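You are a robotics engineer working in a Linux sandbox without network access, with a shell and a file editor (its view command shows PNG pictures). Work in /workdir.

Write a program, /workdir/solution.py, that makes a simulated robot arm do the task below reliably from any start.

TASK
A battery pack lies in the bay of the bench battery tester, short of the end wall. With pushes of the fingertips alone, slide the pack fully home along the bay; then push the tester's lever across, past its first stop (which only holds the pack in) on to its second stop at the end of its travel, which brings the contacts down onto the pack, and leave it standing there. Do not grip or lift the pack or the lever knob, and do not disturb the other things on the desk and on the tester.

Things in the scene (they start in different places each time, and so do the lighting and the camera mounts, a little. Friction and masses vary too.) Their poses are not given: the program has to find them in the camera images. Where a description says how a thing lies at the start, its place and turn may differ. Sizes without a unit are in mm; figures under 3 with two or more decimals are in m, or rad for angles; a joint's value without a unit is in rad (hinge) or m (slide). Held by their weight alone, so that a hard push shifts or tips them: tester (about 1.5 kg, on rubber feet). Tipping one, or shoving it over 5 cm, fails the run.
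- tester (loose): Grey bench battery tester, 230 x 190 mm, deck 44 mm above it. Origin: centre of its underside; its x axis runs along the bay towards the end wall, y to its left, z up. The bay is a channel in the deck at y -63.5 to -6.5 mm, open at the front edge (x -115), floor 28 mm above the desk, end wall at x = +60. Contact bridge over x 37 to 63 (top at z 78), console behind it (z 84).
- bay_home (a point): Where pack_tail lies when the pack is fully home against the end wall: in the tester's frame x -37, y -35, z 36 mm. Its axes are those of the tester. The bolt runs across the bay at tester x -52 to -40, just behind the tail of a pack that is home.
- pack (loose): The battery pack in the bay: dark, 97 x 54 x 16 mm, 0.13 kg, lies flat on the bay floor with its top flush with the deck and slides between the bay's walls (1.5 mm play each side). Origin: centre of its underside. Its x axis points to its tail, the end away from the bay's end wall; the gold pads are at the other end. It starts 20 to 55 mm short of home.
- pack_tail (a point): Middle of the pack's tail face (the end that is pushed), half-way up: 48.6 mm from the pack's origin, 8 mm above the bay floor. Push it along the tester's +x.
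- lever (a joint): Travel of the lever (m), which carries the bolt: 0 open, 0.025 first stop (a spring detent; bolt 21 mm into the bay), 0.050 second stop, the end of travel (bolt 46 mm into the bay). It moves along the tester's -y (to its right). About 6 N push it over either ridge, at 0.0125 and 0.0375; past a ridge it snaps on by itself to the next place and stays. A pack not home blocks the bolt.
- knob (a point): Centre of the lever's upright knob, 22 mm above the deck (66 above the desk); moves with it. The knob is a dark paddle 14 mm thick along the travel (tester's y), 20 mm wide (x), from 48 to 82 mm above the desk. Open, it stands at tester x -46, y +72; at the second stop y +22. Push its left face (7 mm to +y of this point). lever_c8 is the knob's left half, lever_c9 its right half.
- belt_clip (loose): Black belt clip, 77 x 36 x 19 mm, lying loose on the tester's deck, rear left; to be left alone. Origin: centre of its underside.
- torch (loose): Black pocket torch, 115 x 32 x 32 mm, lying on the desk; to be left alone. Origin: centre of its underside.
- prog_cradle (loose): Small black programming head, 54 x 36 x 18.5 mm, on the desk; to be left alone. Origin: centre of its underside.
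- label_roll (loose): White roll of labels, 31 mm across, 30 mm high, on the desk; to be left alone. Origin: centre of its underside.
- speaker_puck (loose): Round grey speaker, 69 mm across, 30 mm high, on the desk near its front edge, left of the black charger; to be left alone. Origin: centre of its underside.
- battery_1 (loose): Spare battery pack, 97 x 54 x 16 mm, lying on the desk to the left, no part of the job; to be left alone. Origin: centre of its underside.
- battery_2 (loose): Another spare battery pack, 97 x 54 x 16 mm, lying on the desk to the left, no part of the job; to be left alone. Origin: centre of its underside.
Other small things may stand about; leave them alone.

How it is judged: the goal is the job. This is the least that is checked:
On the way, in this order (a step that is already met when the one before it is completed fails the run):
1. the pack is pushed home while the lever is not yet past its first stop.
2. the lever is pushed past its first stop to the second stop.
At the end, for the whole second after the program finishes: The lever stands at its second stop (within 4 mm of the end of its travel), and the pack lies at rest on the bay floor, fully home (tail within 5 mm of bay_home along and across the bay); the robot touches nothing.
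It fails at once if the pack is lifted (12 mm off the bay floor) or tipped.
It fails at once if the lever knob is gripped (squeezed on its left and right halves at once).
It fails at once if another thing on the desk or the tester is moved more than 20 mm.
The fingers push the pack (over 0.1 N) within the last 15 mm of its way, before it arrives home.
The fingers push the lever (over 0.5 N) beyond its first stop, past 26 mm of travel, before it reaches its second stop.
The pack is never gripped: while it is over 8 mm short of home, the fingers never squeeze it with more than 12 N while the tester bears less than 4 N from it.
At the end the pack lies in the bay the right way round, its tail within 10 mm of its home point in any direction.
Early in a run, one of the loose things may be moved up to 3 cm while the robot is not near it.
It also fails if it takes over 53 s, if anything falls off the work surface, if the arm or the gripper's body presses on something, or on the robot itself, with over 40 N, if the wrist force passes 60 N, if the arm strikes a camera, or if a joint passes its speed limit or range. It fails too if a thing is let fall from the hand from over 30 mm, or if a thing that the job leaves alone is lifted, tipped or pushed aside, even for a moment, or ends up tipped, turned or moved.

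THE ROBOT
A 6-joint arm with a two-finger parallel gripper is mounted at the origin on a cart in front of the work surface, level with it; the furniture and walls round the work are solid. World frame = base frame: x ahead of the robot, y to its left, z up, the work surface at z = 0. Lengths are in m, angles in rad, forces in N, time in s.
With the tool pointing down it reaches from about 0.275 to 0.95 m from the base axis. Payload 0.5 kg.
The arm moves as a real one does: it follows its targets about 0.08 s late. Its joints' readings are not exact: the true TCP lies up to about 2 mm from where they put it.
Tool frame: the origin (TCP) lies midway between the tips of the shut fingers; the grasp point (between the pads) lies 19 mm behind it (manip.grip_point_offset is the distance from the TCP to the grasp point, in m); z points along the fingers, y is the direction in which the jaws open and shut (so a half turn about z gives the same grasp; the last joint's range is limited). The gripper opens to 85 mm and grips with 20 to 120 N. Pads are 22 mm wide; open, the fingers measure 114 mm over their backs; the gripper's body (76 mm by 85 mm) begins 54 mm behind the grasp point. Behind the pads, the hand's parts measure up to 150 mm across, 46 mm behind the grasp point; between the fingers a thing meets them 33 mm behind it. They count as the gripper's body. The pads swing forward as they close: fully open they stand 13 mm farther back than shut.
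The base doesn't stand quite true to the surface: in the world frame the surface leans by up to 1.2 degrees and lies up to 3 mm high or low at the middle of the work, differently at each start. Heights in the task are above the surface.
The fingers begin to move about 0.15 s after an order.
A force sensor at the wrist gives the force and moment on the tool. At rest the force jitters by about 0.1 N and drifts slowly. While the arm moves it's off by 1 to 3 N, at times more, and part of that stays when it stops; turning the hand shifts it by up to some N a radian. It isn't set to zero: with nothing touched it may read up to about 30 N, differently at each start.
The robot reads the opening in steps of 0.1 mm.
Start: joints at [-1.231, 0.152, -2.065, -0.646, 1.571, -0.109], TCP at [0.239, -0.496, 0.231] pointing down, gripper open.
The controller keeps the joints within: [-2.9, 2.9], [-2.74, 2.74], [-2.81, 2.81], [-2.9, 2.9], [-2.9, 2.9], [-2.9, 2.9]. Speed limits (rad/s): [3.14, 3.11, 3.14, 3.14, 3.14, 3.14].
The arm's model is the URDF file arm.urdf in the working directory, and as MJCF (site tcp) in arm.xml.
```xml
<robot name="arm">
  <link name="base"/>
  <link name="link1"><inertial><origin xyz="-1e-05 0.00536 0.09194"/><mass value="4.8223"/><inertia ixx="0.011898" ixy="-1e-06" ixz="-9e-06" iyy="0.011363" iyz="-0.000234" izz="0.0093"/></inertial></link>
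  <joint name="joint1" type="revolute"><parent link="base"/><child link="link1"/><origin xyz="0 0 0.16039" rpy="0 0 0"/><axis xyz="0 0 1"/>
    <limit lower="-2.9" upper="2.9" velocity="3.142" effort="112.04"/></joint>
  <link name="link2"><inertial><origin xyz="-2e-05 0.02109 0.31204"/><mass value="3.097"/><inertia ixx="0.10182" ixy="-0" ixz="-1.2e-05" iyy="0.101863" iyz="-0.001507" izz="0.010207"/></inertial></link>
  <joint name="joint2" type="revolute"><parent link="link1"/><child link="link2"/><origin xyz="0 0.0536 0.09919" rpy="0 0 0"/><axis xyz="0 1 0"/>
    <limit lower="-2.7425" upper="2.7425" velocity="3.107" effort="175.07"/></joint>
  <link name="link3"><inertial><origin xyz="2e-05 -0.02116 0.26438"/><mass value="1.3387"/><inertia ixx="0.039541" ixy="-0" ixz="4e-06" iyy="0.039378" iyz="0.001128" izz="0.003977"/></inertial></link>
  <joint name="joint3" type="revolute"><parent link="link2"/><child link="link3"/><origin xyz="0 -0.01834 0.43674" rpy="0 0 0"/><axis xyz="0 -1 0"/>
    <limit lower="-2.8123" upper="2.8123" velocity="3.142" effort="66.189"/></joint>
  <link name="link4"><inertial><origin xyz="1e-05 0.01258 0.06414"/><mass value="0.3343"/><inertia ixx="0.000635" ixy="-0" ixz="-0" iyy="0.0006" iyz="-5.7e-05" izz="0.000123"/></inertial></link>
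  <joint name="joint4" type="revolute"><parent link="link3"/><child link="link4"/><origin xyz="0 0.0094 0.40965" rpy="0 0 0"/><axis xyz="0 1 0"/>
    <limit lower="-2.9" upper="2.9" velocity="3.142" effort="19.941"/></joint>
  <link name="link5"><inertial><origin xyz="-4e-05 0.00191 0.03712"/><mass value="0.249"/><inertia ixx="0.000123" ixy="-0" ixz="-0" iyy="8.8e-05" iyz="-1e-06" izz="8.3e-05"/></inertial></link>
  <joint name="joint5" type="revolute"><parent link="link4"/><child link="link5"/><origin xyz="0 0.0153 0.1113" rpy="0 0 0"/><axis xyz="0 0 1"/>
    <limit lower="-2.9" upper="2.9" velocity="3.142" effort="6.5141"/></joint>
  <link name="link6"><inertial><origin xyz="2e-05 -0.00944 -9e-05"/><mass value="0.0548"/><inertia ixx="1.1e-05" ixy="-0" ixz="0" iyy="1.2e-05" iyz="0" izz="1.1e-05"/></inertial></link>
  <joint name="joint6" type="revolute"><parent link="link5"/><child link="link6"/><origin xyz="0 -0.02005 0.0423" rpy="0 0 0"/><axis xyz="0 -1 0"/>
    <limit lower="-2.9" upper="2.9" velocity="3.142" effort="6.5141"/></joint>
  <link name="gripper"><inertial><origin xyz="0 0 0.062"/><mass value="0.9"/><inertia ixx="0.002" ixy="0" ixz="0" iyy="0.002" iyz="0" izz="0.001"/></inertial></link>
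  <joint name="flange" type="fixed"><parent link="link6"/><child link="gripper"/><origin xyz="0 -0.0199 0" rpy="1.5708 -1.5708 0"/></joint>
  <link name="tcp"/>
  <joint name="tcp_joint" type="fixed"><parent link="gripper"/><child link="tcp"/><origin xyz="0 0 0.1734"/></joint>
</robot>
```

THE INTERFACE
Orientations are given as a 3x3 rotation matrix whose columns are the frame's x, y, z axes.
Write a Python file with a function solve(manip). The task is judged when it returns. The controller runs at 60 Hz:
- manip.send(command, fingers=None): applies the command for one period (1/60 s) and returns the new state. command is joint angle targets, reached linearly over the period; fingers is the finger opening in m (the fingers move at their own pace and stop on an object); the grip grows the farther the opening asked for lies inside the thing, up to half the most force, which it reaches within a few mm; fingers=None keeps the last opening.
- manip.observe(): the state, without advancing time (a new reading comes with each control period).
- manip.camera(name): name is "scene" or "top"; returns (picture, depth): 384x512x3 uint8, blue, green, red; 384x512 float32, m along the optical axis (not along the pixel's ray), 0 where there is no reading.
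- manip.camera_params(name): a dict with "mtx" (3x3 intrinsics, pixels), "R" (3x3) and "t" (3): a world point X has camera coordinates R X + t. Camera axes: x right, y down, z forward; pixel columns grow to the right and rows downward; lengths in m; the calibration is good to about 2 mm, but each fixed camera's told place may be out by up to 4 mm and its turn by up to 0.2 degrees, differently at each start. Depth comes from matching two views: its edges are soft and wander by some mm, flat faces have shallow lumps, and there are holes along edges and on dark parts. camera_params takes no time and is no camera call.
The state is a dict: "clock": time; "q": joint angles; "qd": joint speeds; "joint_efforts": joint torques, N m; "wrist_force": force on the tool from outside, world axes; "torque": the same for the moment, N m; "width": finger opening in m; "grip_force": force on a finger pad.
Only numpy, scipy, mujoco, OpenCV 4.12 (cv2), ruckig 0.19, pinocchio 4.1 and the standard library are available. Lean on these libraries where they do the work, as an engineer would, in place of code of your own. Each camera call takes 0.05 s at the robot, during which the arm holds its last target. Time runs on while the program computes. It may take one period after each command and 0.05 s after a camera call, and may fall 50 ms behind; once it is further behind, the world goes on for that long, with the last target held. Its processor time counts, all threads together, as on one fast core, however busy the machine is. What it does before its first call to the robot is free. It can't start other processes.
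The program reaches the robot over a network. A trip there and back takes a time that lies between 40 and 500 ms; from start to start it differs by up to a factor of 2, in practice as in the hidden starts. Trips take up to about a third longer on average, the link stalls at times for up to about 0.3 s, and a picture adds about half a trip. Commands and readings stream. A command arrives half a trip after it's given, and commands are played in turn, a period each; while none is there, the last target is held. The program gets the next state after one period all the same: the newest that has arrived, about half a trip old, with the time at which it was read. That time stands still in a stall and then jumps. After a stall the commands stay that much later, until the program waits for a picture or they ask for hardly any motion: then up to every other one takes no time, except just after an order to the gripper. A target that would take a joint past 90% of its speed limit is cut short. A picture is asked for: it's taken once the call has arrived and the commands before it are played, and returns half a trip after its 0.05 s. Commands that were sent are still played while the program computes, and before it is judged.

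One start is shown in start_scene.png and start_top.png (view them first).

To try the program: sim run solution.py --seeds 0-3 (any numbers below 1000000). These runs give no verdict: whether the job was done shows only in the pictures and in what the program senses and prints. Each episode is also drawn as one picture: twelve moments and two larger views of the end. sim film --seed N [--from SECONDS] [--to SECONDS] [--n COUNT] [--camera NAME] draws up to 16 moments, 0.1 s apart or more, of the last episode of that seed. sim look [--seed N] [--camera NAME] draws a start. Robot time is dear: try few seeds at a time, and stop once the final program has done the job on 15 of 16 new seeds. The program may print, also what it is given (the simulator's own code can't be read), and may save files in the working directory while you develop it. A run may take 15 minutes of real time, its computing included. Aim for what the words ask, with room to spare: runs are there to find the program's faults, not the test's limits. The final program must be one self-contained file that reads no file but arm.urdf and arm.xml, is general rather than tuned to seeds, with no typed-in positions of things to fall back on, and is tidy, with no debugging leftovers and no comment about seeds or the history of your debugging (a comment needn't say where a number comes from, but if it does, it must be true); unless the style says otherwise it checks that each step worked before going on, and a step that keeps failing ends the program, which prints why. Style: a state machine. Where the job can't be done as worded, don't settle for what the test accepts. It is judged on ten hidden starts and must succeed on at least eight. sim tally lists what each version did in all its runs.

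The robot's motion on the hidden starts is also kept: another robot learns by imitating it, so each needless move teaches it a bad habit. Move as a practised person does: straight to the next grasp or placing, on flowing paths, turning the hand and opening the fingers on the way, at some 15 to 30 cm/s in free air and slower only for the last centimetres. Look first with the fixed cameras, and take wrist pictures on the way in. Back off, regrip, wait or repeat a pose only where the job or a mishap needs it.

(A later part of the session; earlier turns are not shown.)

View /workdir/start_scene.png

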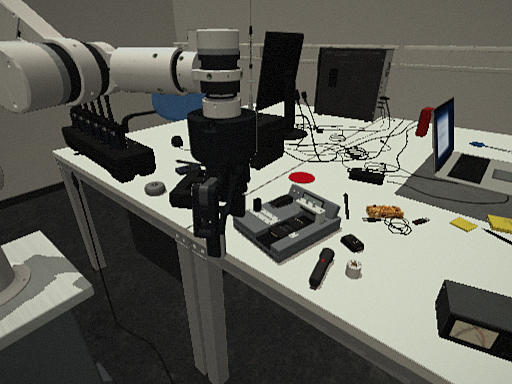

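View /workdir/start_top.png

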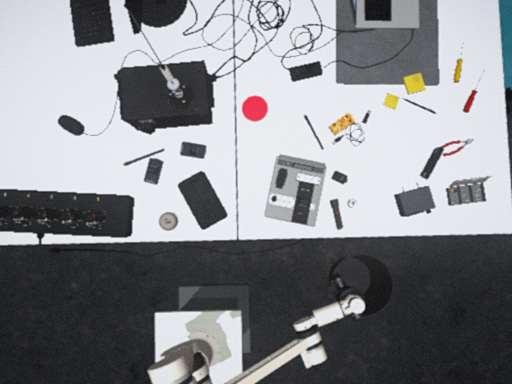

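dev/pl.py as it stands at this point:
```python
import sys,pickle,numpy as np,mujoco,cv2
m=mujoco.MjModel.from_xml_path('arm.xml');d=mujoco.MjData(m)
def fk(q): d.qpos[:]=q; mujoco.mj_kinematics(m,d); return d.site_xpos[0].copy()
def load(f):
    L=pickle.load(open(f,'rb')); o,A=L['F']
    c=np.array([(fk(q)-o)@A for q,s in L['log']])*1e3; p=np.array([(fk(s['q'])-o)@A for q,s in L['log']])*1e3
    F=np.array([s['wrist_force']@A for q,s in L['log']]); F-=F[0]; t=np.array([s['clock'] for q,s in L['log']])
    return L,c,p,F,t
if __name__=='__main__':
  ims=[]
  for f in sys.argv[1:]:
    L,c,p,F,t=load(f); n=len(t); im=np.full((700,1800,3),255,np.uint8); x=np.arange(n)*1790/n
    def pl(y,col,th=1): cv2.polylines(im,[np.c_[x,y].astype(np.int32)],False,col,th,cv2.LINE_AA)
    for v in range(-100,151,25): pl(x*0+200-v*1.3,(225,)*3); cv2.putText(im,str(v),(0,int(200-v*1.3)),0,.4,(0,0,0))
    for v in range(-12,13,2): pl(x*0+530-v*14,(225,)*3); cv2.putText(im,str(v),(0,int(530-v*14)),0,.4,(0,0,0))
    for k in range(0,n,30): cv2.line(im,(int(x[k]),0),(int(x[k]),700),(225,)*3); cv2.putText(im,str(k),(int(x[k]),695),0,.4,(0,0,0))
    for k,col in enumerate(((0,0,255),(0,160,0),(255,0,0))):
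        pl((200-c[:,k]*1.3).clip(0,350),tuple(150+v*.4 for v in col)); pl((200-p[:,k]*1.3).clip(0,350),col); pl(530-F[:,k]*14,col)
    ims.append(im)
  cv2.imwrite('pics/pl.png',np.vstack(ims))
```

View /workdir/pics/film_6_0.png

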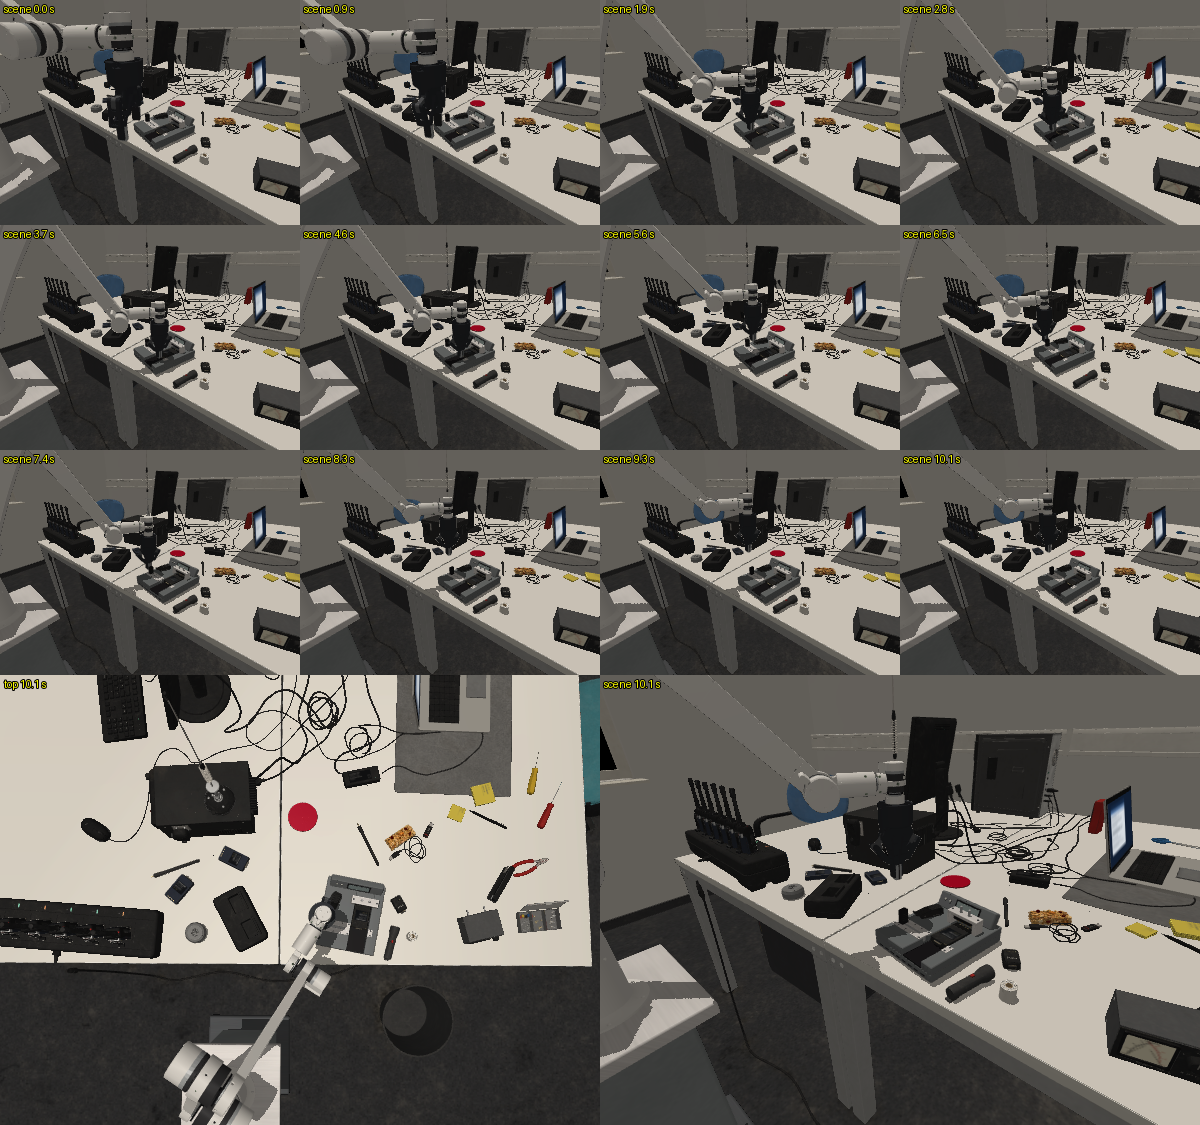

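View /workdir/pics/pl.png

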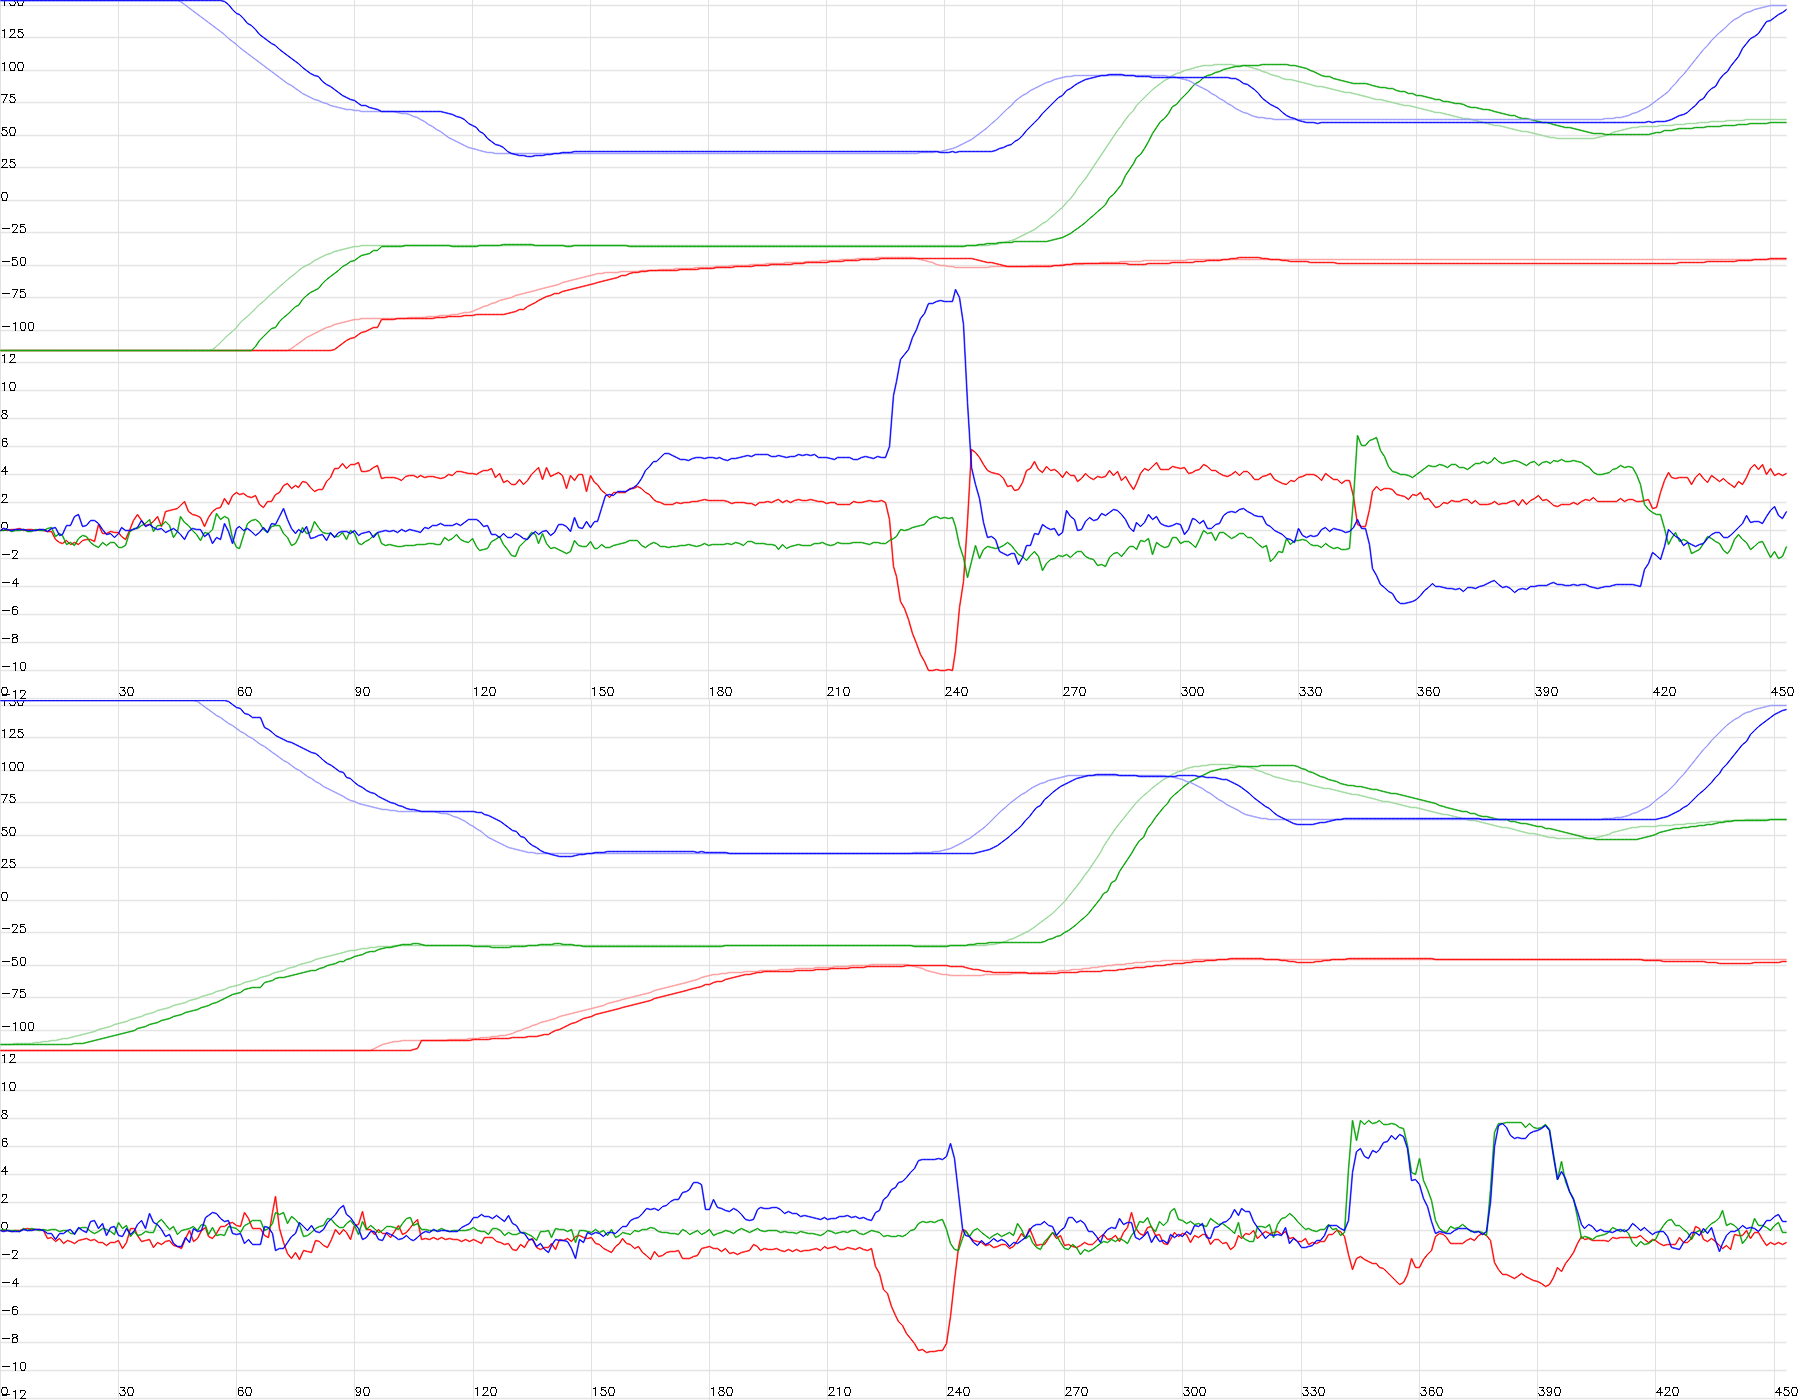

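```bash
cd /workdir; cat > dev/d.py <<'E'
import sys; sys.path.insert(0,'dev')
from pl import *
np.set_printoptions(precision=1,suppress=True,linewidth=200)
L,c,p,F,t=load(sys.argv[1])
for k in range(*map(int,sys.argv[2:5])): s=L['log'][k][1]; print(k,'%.2f'%t[k],c[k],p[k],F[k],round(s['width']*1e3,1),round(s['grip_force'],1), (s['torque']-L['log'][110][1]['torque'])@L['F'][1]*1e3)
E
python dev/d.py logs/1799220353.357.pkl 114 265 3;  python dev/d.py logs/1799220353.357.pkl 330 366 2; echo; python dev/d.py logs/1799220352.972.pkl 135 255 3;  python dev/d.py logs/1799220352.972.pkl 330 410 2
cat > dev/im.py <<'E'
import sys,pickle,numpy as np,cv2
rows=[]
for f in sys.argv[1:]:
    L=pickle.load(open(f,'rb')); o,A=L['F']; row=[]
    for n,(im,z),k in L['pics'][-4:]:
        p=L['params'][n]; c=p['mtx']@(p['R']@(o+A@[-.03,0,.06])+p['t']); c=(c[:2]/c[2]).astype(int); h=45 if n=='top' else 60
        row.append(cv2.resize((255*(im[c[1]-h:c[1]+h,c[0]-h:c[0]+h]/255)**.55).astype(np.uint8),(480,480),interpolation=cv2.INTER_CUBIC))
    rows.append(np.hstack(row))
cv2.imwrite('pics/im.png',np.vstack(rows))
E
python dev/im.py logs/1799220353.357.pkl logs/1799220352.972.pkl
```

View /workdir/pics/im.png

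```text
114 2.73 [-88.5 -35.   48.5] [-89.9 -35.4  66.4] [ 4.  -0.7  0.3] 0.0 0.0 [-3.6 -5.7 -4.6]
117 2.77 [-87.5 -35.   43.1] [-89.3 -35.5  63.5] [ 4.2 -0.7  0.3] 0.0 0.0 [-1.2 -1.1  3.5]
120 2.83 [-85.4 -35.   39.4] [-88.5 -35.4  57.1] [ 4.  -0.6  0.7] 0.0 0.0 [ -0.  -19.6  -0.2]
123 2.88 [-82.2 -35.   37.1] [-88.3 -35.3  51.3] [ 4.3 -1.4  0.3] 0.0 0.0 [ -8.5 -23.7   5.9]
126 2.93 [-78.5 -35.   36.1] [-88.  -34.8  43.1] [ 3.7 -0.7 -0.3] 0.0 0.0 [-1.3 -1.2 -4.3]
129 2.98 [-75.5 -35.   36. ] [-87.  -34.4  37.5] [ 3.5 -1.4 -0.5] 0.0 0.0 [-3.7 23.2  1.7]
132 3.03 [-73. -35.  36.] [-84.6 -34.3  34.2] [ 3.6 -1.2 -0.4] 0.0 0.0 [ 4.6 18.9  0.6]
135 3.08 [-70.5 -35.   36. ] [-80.1 -34.5  33.6] [ 4.  -0.2 -0.3] 0.0 0.0 [ 4.  -9.4  2.4]
138 3.13 [-68. -35.  36.] [-75.7 -35.   34.6] [ 3.6 -0.3 -0.1] -0.0 0.0 [ 63.  -16.1   3.3]
141 3.18 [-65.5 -35.   36. ] [-72.2 -35.3  35.8] [ 3.9 -1.3 -0.2] 0.0 0.0 [ -3.1 -20.9   1.3]
144 3.23 [-63. -35.  36.] [-69.9 -35.4  36.6] [ 3.  -1.6  0.2] -0.0 0.7 [-18.4 274.2  -2.6]
147 3.28 [-60.5 -35.   36. ] [-67.1 -35.4  37.1] [ 4.  -1.1  0.2] -0.0 0.0 [-4.4 -3.8  3.5]
150 3.33 [-58.1 -35.   36. ] [-64.9 -35.2  37.1] [ 3.9 -0.8  0.2] -0.0 0.0 [36.7  5.3  7.1]
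153 3.38 [-56.4 -35.   36. ] [-62.5 -35.2  37. ] [ 2.8 -1.   1.6] -0.0 0.9 [ 10. 142.  -3.]
156 3.42 [-55.7 -35.   36. ] [-60.4 -35.3  37. ] [ 2.7 -1.1  2.5] -0.0 1.1 [ -2.8 155.1   2.8]
159 3.48 [-55.2 -35.   36. ] [-57.9 -35.4  37.1] [ 2.7 -0.9  2.7] -0.0 1.4 [  4.2 175.7   0.7]
162 3.53 [-54.7 -35.   36. ] [-55.5 -35.4  37.1] [ 3.1 -0.8  3.2] -0.0 1.7 [ 10.8 186.2   4.9]
165 3.58 [-54.2 -35.   36. ] [-54.6 -35.5  37. ] [ 2.5 -1.   4.5] -0.0 2.2 [ 15.5 233.7   2.8]
168 3.62 [-53.7 -35.   36. ] [-54.1 -35.5  37. ] [ 2.  -1.1  5.2] -0.0 2.6 [ -8.  281.9   1.7]
171 3.67 [-53.2 -35.   36. ] [-53.9 -35.5  37. ] [ 1.8 -1.2  5.4] -0.0 2.6 [-26.  299.6   0.3]
174 3.73 [-52.7 -35.   36. ] [-53.6 -35.4  37. ] [ 2.  -1.1  5. ] -0.0 2.6 [-20.1 277.1   2.2]
177 3.78 [-52.2 -35.   36. ] [-53.1 -35.4  37. ] [ 2.1 -1.2  5.2] -0.0 2.5 [ -5.4 278.5  -0.6]
180 3.83 [-51.7 -35.   36. ] [-52.7 -35.4  37. ] [ 2.1 -1.1  5.2] -0.0 2.6 [ -2.3 279.1   6.3]
183 3.88 [-51.2 -35.   36. ] [-52.1 -35.4  37.1] [ 2.1 -1.1  5.2] -0.0 2.6 [ -5.7 280.    1.9]
186 3.92 [-50.7 -35.   36. ] [-51.7 -35.5  37.1] [ 1.9 -1.   5.1] -0.0 2.6 [ -6.5 287.7  -0.9]
189 3.98 [-50.2 -35.   36. ] [-51.2 -35.5  37. ] [ 2.  -1.1  5.2] -0.0 2.6 [  0.3 283.8  -0.2]
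192 4.03 [-49.7 -35.   36. ] [-50.6 -35.5  37.1] [ 1.8 -0.9  5.4] -0.0 2.6 [  0.5 285.5   0.8]
195 4.08 [-49.2 -35.   36. ] [-50.2 -35.5  37.1] [ 2.  -1.   5.4] -0.0 2.6 [ -1.3 288.6   2.9]
198 4.13 [-48.7 -35.   36. ] [-49.6 -35.5  37. ] [ 2.2 -1.4  5.3] -0.0 2.6 [ -2.3 282.9  -1. ]
201 4.17 [-48.2 -35.   36. ] [-49.3 -35.4  37.1] [ 2.  -1.2  5.3] -0.0 2.6 [  3.3 287.1   8.2]
204 4.23 [-47.7 -35.   36. ] [-48.6 -35.5  37. ] [ 2.1 -1.1  5.3] -0.0 2.6 [  1.7 281.7   1.3]
207 4.28 [-47.2 -35.   36. ] [-48.2 -35.5  37.1] [ 2.1 -1.   5.4] -0.0 2.6 [ -0.9 283.2   3.6]
210 4.33 [-46.7 -35.   36. ] [-47.7 -35.4  37.1] [ 1.9 -1.   5.1] -0.0 2.6 [ -2.2 279.3   1.2]
213 4.38 [-46.2 -35.   36. ] [-47.2 -35.5  37.1] [ 1.8 -0.9  5.2] -0.0 2.6 [  1.3 285.9   5. ]
216 4.43 [-45.7 -35.   36. ] [-46.6 -35.5  37.1] [ 1.8 -1.   5.2] -0.0 2.6 [ -0.8 286.    5.4]
219 4.48 [-45.2 -35.   36. ] [-46.1 -35.5  37.1] [ 2.  -0.9  5.1] -0.0 2.6 [ -2.2 286.5   0.4]
222 4.53 [-44.7 -35.   36. ] [-45.6 -35.5  37.1] [ 2.  -0.9  5.1] -0.0 2.6 [ -8.2 283.3   1.1]
225 4.58 [-44.2 -35.   36. ] [-45.2 -35.5  37.1] [ 2.  -1.   5.2] -0.0 2.6 [ -6.3 281.4   2.4]
228 4.62 [-43.9 -35.   36. ] [-44.9 -35.5  37. ] [-3.3 -0.5 10.6] -0.0 5.6 [ 112.1 1261.9    2.8]
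231 4.67 [-44.2 -35.   36. ] [-44.8 -35.5  37. ] [-6.4  0.1 12.9] -0.0 7.2 [ 216.2 1804.2   15.2]
234 4.73 [-45.6 -35.   36.2] [-44.8 -35.5  36.9] [-8.9  0.3 15.1] -0.0 8.6 [ 268.5 2276.2   16.3]
237 4.78 [-48.4 -35.   36.7] [-44.7 -35.5  36.9] [-10.1   0.9  16.2] -0.0 9.3 [ 365.1 2484.7   18.1]
240 4.83 [-50.7 -35.   38. ] [-44.7 -35.5  36.9] [-10.1   0.9  16.3] -0.0 9.3 [ 361.5 2462.9   17. ]
243 4.88 [-51.7 -35.   40.6] [-44.8 -35.5  36.9] [-8.6  0.2 17.2] -0.0 9.0 [ 248.2 2225.1   14.7]
246 4.92 [-51.8 -35.   44.8] [-45.  -35.4  37. ] [ 0.6 -3.4  9.1] -0.0 4.5 [-388.9  539.1  -17.8]
249 4.97 [-51.7 -35.   50.8] [-46.3 -34.5  37.1] [ 5.2 -2.   2.3] 0.0 1.8 [ -97.4 -239.4  -19.1]
252 5.03 [-51.5 -34.5  58.6] [-48.3 -33.6  37.7] [ 4.1 -1.2 -0.5] 0.0 0.0 [-19.9 -16.5  -1.9]
255 5.08 [-51.3 -33.   67.4] [-50.5 -32.6  40.4] [ 3.7 -1.1 -1.7] 0.0 0.0 [-4.2  7.8 -5.6]
258 5.12 [-51.1 -30.   75.5] [-51.2 -32.3  44.6] [ 2.8 -1.4 -1.7] 0.0 0.0 [-3.8 -5.7 -6.4]
261 5.18 [-50.8 -25.9  82.1] [-51.3 -32.1  53.7] [ 4.2 -2.2 -1.1] 0.0 0.0 [-12.1 -20.1  -0.3]
264 5.23 [-50.6 -20.5  87.3] [-51.4 -32.   63.1] [ 4.3 -1.9 -0.3] 0.0 0.0 [-13.3 -11.6   0.3]
330 6.33 [-46.  91.  62.] [-47.2 102.7  61.4] [ 3.7 -0.8  0.1] 0.0 0.0 [ 48.4 -34.    1. ]
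332 6.36 [-46.   89.7  62. ] [-47.5 100.9  60. ] [ 3.9 -0.7 -0.6] 0.0 0.0 [ 21.1 -17.3  -3.4]
334 6.39 [-46.   88.3  62. ] [-47.8  98.7  59.3] [ 3.9 -1.1 -0.5] 0.0 0.0 [ -3.3 -25.8   3.9]
336 6.43 [-46.  87.  62.] [-48.   96.   59.3] [ 3.5 -1.3  0.1] 0.0 0.0 [-20.  -20.7   1.9]
338 6.46 [-46.   85.7  62. ] [-48.2  94.6  59.3] [ 3.8 -1.2 -0.1] 0.0 0.0 [-10.6 -16.8   3.1]
340 6.50 [-46.   84.3  62. ] [-48.5  92.5  59.3] [ 3.6 -1.2  0. ] 0.0 0.0 [-10.7 -34.1  -5.2]
342 6.53 [-46.  83.  62.] [-48.6  91.3  59.3] [ 3.6 -1.4 -0.2] 0.0 0.0 [ -3.1 -11.1   0.1]
344 6.57 [-46.   81.7  62. ] [-48.6  89.7  59.5] [2.4 2.2 0.1] 0.0 2.7 [810.8 232.3 -33. ]
346 6.60 [-46.   80.3  62. ] [-48.5  89.3  59.5] [0.3 6.1 0.1] 0.0 3.6 [1259.   616.5  -50. ]
348 6.62 [-46.  79.  62.] [-48.6  88.6  59.6] [ 1.4  6.4 -1. ] 0.0 3.6 [1273.9  384.4  -43.5]
350 6.66 [-46.   77.7  62. ] [-48.6  87.6  59.6] [ 3.1  6.6 -3.2] 0.0 3.5 [1293.1  184.1  -20.3]
352 6.69 [-46.   76.3  62. ] [-48.7  86.4  59.7] [ 3.   5.3 -4.1] 0.0 2.8 [1045.1  228.6  -30.2]
354 6.72 [-46.  75.  62.] [-48.8  85.5  59.7] [ 2.9  4.2 -4.6] 0.0 2.5 [936.3 211.  -14.4]
356 6.77 [-46.   73.7  62. ] [-49.   83.4  59.8] [ 2.4  3.9 -5.3] 0.0 2.5 [910.  241.6  -8.1]
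358 6.80 [-46.   72.3  62. ] [-49.   82.1  59.9] [ 2.2  3.9 -5.2] -0.0 2.5 [910.3 268.4  -9.4]
360 6.83 [-46.  71.  62.] [-49.1  80.7  59.9] [ 2.5  3.9 -5. ] -0.0 2.5 [901.4 268.9   3.3]
362 6.87 [-46.   69.7  62. ] [-49.1  79.4  59.9] [ 2.2  4.4 -4.3] -0.0 2.6 [947.8 312.6   0.5]
364 6.90 [-46.   68.3  62. ] [-49.1  78.1  59.9] [ 1.9  4.5 -3.8] -0.0 2.7 [996.8 331.2   3.3]

135 3.03 [-96.7 -35.   36.3] [-105.1  -34.9   42.1] [-0.6 -0.5 -0.6] 0.0 0.0 [-3.5 12.   8.2]
138 3.08 [-93.4 -35.   36. ] [-103.6  -34.1   36.8] [-1.3 -0.1 -1.4] 0.0 0.0 [ 8.6 35.8  1.8]
141 3.13 [-90.8 -35.   36. ] [-100.6  -33.8   33.9] [-1.4  0.1 -0.7] 0.0 0.0 [ 9.8 28.   3.9]
144 3.18 [-88.3 -35.   36. ] [-96.5 -34.3  33.5] [-0.6 -0.1 -0.8] 0.0 0.0 [ 5.  -7.2  0.7]
147 3.23 [-85.8 -35.   36. ] [-92.5 -35.3  34.7] [-0.4 -0.1 -0.7] -0.0 0.4 [  7.8 117.1   4.9]
150 3.27 [-83.3 -35.   36. ] [-89.7 -35.7  35.8] [-0.5 -0.2 -0.4] -0.0 0.1 [-5.4 49.2  6.9]
153 3.33 [-80.8 -35.   36. ] [-86.6 -35.9  36.8] [-1.3 -0.1 -0.5] -0.0 0.1 [ 7.2 66.6  2.2]
156 3.38 [-78.3 -35.   36. ] [-84.2 -35.9  37.2] [-1.1 -0.5 -0.3] -0.0 0.1 [ 0.2 63.1 -1.1]
159 3.43 [-75.8 -35.   36. ] [-81.8 -35.7  37.2] [-1.  -0.2  0.3] -0.0 0.2 [ 1.3 76.3  9.5]
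162 3.48 [-73.3 -35.   36. ] [-79.4 -35.7  37.1] [-1.2 -0.1  0.9] -0.0 0.5 [  2.8 116.4   2.3]
165 3.52 [-70.8 -35.   36. ] [-77.4 -35.7  37. ] [-2.1  0.2  1.5] -0.0 0.7 [  5.5 131.3   0.5]
168 3.58 [-68.3 -35.   36. ] [-74.5 -35.8  37. ] [-1.8 -0.2  1.7] -0.0 0.9 [  2.3 145.7   0.7]
171 3.63 [-65.8 -35.   36. ] [-72.  -35.9  37. ] [-1.6 -0.2  2.2] -0.0 1.0 [  4.6 165.4   3.7]
174 3.67 [-63.3 -35.   36. ] [-69.9 -35.9  36.9] [-2.1 -0.1  2.7] -0.0 1.1 [  6.2 179.9  -2. ]
177 3.73 [-60.8 -35.   36. ] [-67.  -35.9  36.9] [-1.8 -0.   3.4] -0.0 1.3 [  2.1 197.9   8. ]
180 3.77 [-58.4 -35.   36. ] [-65.  -35.8  36.8] [-1.2  0.1  1.5] -0.0 0.7 [ -5.3 114.6   2.7]
183 3.83 [-56.5 -35.   36. ] [-62.6 -35.4  36.4] [-1.5 -0.2  1.5] -0.0 0.8 [ -3.4 138.2  -0.5]
186 3.88 [-55.7 -35.   36. ] [-59.9 -35.1  36. ] [-1.6 -0.2  1.5] -0.0 0.7 [ -7.1 124.9  -1.2]
189 3.93 [-55.2 -35.   36. ] [-57.6 -35.   35.9] [-1.6 -0.   0.8] -0.0 0.6 [-6.2 97.4  1.1]
192 3.98 [-54.7 -35.   36. ] [-55.9 -34.9  35.8] [-1.2  0.1  1.4] -0.0 0.7 [ 1.6 85.7 -1.5]
195 4.03 [-54.2 -35.   36. ] [-55.2 -34.9  35.8] [-1.4 -0.1  1.5] -0.0 0.7 [ -7.4 116.   -3.4]
198 4.08 [-53.7 -35.   36. ] [-54.8 -34.9  35.8] [-1.5 -0.2  1.5] -0.0 0.7 [-12.3 120.2  -1. ]
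201 4.12 [-53.2 -35.   36. ] [-54.6 -34.9  35.8] [-1.5 -0.2  1.2] -0.0 0.6 [ -4.9 119.7   0.7]
204 4.18 [-52.7 -35.   36. ] [-54.2 -34.9  35.9] [-1.4 -0.2  1. ] -0.0 0.5 [-11.3 109.5  -1.1]
207 4.23 [-52.2 -35.   36. ] [-53.8 -34.8  35.9] [-1.3 -0.3  0.8] -0.0 0.5 [  5.  115.4   0.7]
210 4.28 [-51.7 -35.   36. ] [-53.3 -34.9  35.9] [-1.3 -0.   0.7] -0.0 0.5 [ -4.2 106.1  -4.9]
213 4.33 [-51.2 -35.   36. ] [-52.7 -34.9  35.9] [-1.4 -0.1  0.9] -0.0 0.5 [ -3.3 105.   -0.5]
216 4.38 [-50.7 -35.   36. ] [-52.2 -34.9  35.9] [-1.3 -0.   0.9] -0.0 0.5 [-0.8 97.6 -5.6]
219 4.42 [-50.2 -35.   36. ] [-51.7 -34.9  35.9] [-1.4 -0.3  0.9] -0.0 0.4 [ -1.3 100.9  -1.1]
222 4.48 [-49.7 -35.   36. ] [-51.2 -34.9  35.9] [-2.6 -0.1  1.2] -0.0 1.1 [-17. 343.  -3.]
225 4.53 [-49.2 -35.   36. ] [-51.  -35.   35.8] [-4.5 -0.4  2.4] -0.0 2.4 [-45.7 712.2 -11.6]
228 4.58 [-49.3 -35.   36. ] [-50.8 -35.2  35.8] [-6.6 -0.4  3.4] -0.0 3.4 [ -39.3 1055.8   -0.9]
231 4.63 [-50.3 -35.   36.1] [-50.8 -35.4  35.7] [-7.7 -0.   4.1] -0.0 4.2 [  28.4 1293.2    3.8]
234 4.68 [-52.8 -35.   36.4] [-50.7 -35.4  35.7] [-8.5  0.6  5. ] -0.0 4.6 [ 131.1 1388.9   11.1]
237 4.73 [-55.8 -35.   37.2] [-50.7 -35.4  35.7] [-8.7  0.5  5.1] -0.0 4.6 [ 131.8 1399.5   14.3]
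240 4.78 [-57.4 -35.   39. ] [-50.7 -35.4  35.7] [-8.1  0.1  5.3] -0.0 4.5 [  56.4 1328.8    3.2]
243 4.83 [-57.9 -35.   42.4] [-51.2 -35.3  35.7] [-1.2 -1.5  2.6] -0.0 0.9 [-181.8  126.7   -9.6]
246 4.88 [-57.8 -35.   47.4] [-52.6 -34.3  35.7] [-0.5 -0.5 -0.5] -0.0 0.0 [-13.3   0.4   7. ]
249 4.93 [-57.7 -34.9  54.2] [-54.2 -33.4  37.1] [-0.9 -0.2 -0.7] 0.0 0.0 [2.5 6.6 4.4]
252 4.98 [-57.5 -34.   62.7] [-55.4 -32.8  40.5] [-1.2 -0.4 -0.6] 0.0 0.0 [ 7.6 15.7  4. ]
330 6.28 [-46.   90.1  62. ] [-48.1 101.5  57.9] [-0.8  0.3 -1.3] 0.0 0.0 [33.2 24.8 -4.6]
332 6.32 [-46.   88.8  62. ] [-48.   99.2  57.9] [-1.   0.1 -1.2] 0.0 0.0 [ 4.8 15.6  0.8]
334 6.35 [-46.   87.4  62. ] [-47.5  96.7  58.7] [-0.9 -0.1 -0.8] 0.0 0.0 [-14.7   0.6   1.8]
336 6.38 [-46.   86.1  62. ] [-46.7  94.1  59.9] [-0.8  0.  -0.4] 0.0 0.0 [-17.3  -6.6   0.9]
338 6.42 [-46.   84.8  62. ] [-46.   91.8  61.1] [-0.3  0.   0.3] 0.0 0.0 [-16.3 -10.1  -0.5]
340 6.45 [-46.   83.4  62. ] [-45.5  89.7  62.1] [-0.1 -0.4  0.1] 0.0 0.0 [-19.3 -18.9   2. ]
342 6.48 [-46.   82.1  62. ] [-45.3  88.2  62.5] [-1.8  4.3  0.7] 0.0 3.2 [1012.8  284.4  -38.5]
344 6.52 [-46.   80.8  62. ] [-45.3  87.6  62.5] [-2.   6.4  5.6] 0.0 3.6 [1167.   241.   -31.4]
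346 6.55 [-46.   79.4  62. ] [-45.3  86.5  62.5] [-2.1  7.5  5.3] 0.0 3.7 [1237.9  302.5  -28.1]
348 6.58 [-46.   78.1  62. ] [-45.3  85.4  62.5] [-2.4  7.6  5.7] 0.0 3.8 [1273.9  320.5  -29.4]
350 6.62 [-46.   76.8  62. ] [-45.3  84.1  62.5] [-2.7  7.8  5.8] 0.0 3.8 [1287.1  393.3  -43.7]
352 6.65 [-46.   75.4  62. ] [-45.3  82.8  62.5] [-3.   7.5  6.3] 0.0 3.9 [1299.3  462.6  -45. ]
354 6.68 [-46.   74.1  62. ] [-45.3  81.6  62.5] [-3.6  7.6  6.5] 0.0 3.9 [1318.4  484.   -38.8]
356 6.72 [-46.   72.8  62. ] [-45.3  80.2  62.5] [-3.8  7.3  6.7] 0.0 3.8 [1284.7  489.6  -47.6]
358 6.75 [-46.   71.4  62. ] [-45.3  78.7  62.5] [-2.1  4.1  3.6] 0.0 2.0 [680.3 303.7 -25.3]
360 6.78 [-46.   70.1  62. ] [-45.3  77.2  62.5] [-2.7  5.1  3.3] 0.0 2.2 [776.9 336.2 -32.6]
362 6.82 [-46.   68.8  62. ] [-45.4  75.7  62.5] [-1.8  2.9  1.6] 0.0 1.4 [460.7 239.9 -18.3]
364 6.85 [-46.   67.4  62. ] [-45.4  73.9  62.6] [-0.5  0.7 -0.2] 0.0 0.1 [54.5  3.6 -0.5]
366 6.88 [-46.   66.1  62. ] [-45.5  72.1  62.6] [-0.3 -0.1 -0.2] 0.0 0.0 [ 0.1 -5.7  7.7]
368 6.92 [-46.   64.8  62. ] [-45.5  70.4  62.6] [-0.9  0.3 -0.2] 0.0 0.0 [-8.2 -2.5  6.2]
370 6.95 [-46.   63.4  62. ] [-45.5  68.8  62.5] [-1.   0.2  0.1] 0.0 0.0 [-9.2 -7.3  2.6]
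372 6.97 [-46.   62.1  62. ] [-45.6  67.7  62.4] [-0.8  0.2  0.1] 0.0 0.0 [-6.8 -5.8  5.3]
374 7.01 [-46.   60.8  62. ] [-45.6  66.3  62.4] [-0.7 -0.1 -0.2] 0.0 0.0 [-9.9  0.6  4.1]
376 7.05 [-46.   59.4  62. ] [-45.8  64.5  62.3] [-0.3 -0.2 -0.3] 0.0 0.0 [ 4.4 -2.7  5.3]
378 7.08 [-46.   58.1  62. ] [-45.8  63.3  62.2] [-0.8  2.9  2. ] 0.0 1.6 [533.6  70.  -20.7]
380 7.12 [-46.   56.8  62. ] [-45.8  62.3  62.1] [-2.8  7.6  7.5] 0.0 3.6 [1187.4  366.2  -43. ]
382 7.14 [-46.   55.4  62. ] [-45.8  61.5  62.1] [-3.2  7.6  7.3] 0.0 3.6 [1230.6  503.5  -55.4]
384 7.18 [-46.   54.1  62. ] [-45.8  60.2  62.2] [-3.4  7.7  6.5] 0.0 3.7 [1251.4  480.3  -58.3]
386 7.22 [-46.   52.8  62. ] [-45.8  59.1  62.2] [-3.1  7.7  6.5] 0.0 3.8 [1277.6  478.5  -52.1]
388 7.25 [-46.   51.4  62. ] [-45.8  57.9  62.1] [-3.5  7.6  6.9] 0.0 3.8 [1292.8  517.5  -59.6]
390 7.28 [-46.   50.1  62. ] [-45.8  56.6  62.1] [-3.7  7.2  7.1] 0.0 3.9 [1310.6  566.8  -55.9]
392 7.32 [-46.   48.8  62. ] [-45.8  55.3  62.1] [-4.1  7.5  7.5] 0.0 3.9 [1316.5  591.6  -60. ]
394 7.35 [-46.   47.8  62. ] [-45.8  53.9  62.2] [-3.4  5.4  5.2] 0.0 2.7 [905.7 428.6 -39.7]
396 7.38 [-46.   47.2  62. ] [-45.8  52.4  62.2] [-3.   4.9  4.1] 0.0 2.5 [839.5 382.8 -37.5]
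398 7.42 [-46.  47.  62.] [-45.8  50.9  62.2] [-2.   2.8  2.8] 0.0 1.5 [485.8 250.2 -25.6]
400 7.45 [-46.  47.  62.] [-45.8  49.4  62.1] [-1.   0.9  1.3] 0.0 0.5 [156.9  93.   -8.5]
402 7.48 [-46.   47.1  62. ] [-45.8  47.9  62.2] [-0.7 -0.5  0.1] 0.0 0.0 [-26.8   6.2   5.3]
404 7.51 [-46.   47.6  62.1] [-45.8  47.1  62.2] [-0.7 -0.7  0.2] 0.0 0.0 [-28.7  -6.1   3. ]
406 7.54 [-46.   48.7  62.2] [-45.8  46.6  62.1] [-0.8 -0.4  0.1] 0.0 0.0 [-27.2 -17.7   3.4]
408 7.58 [-46.   50.6  62.5] [-45.9  46.3  62. ] [-0.8 -0.1 -0.1] 0.0 0.0 [-7.9  5.   4.1]
```

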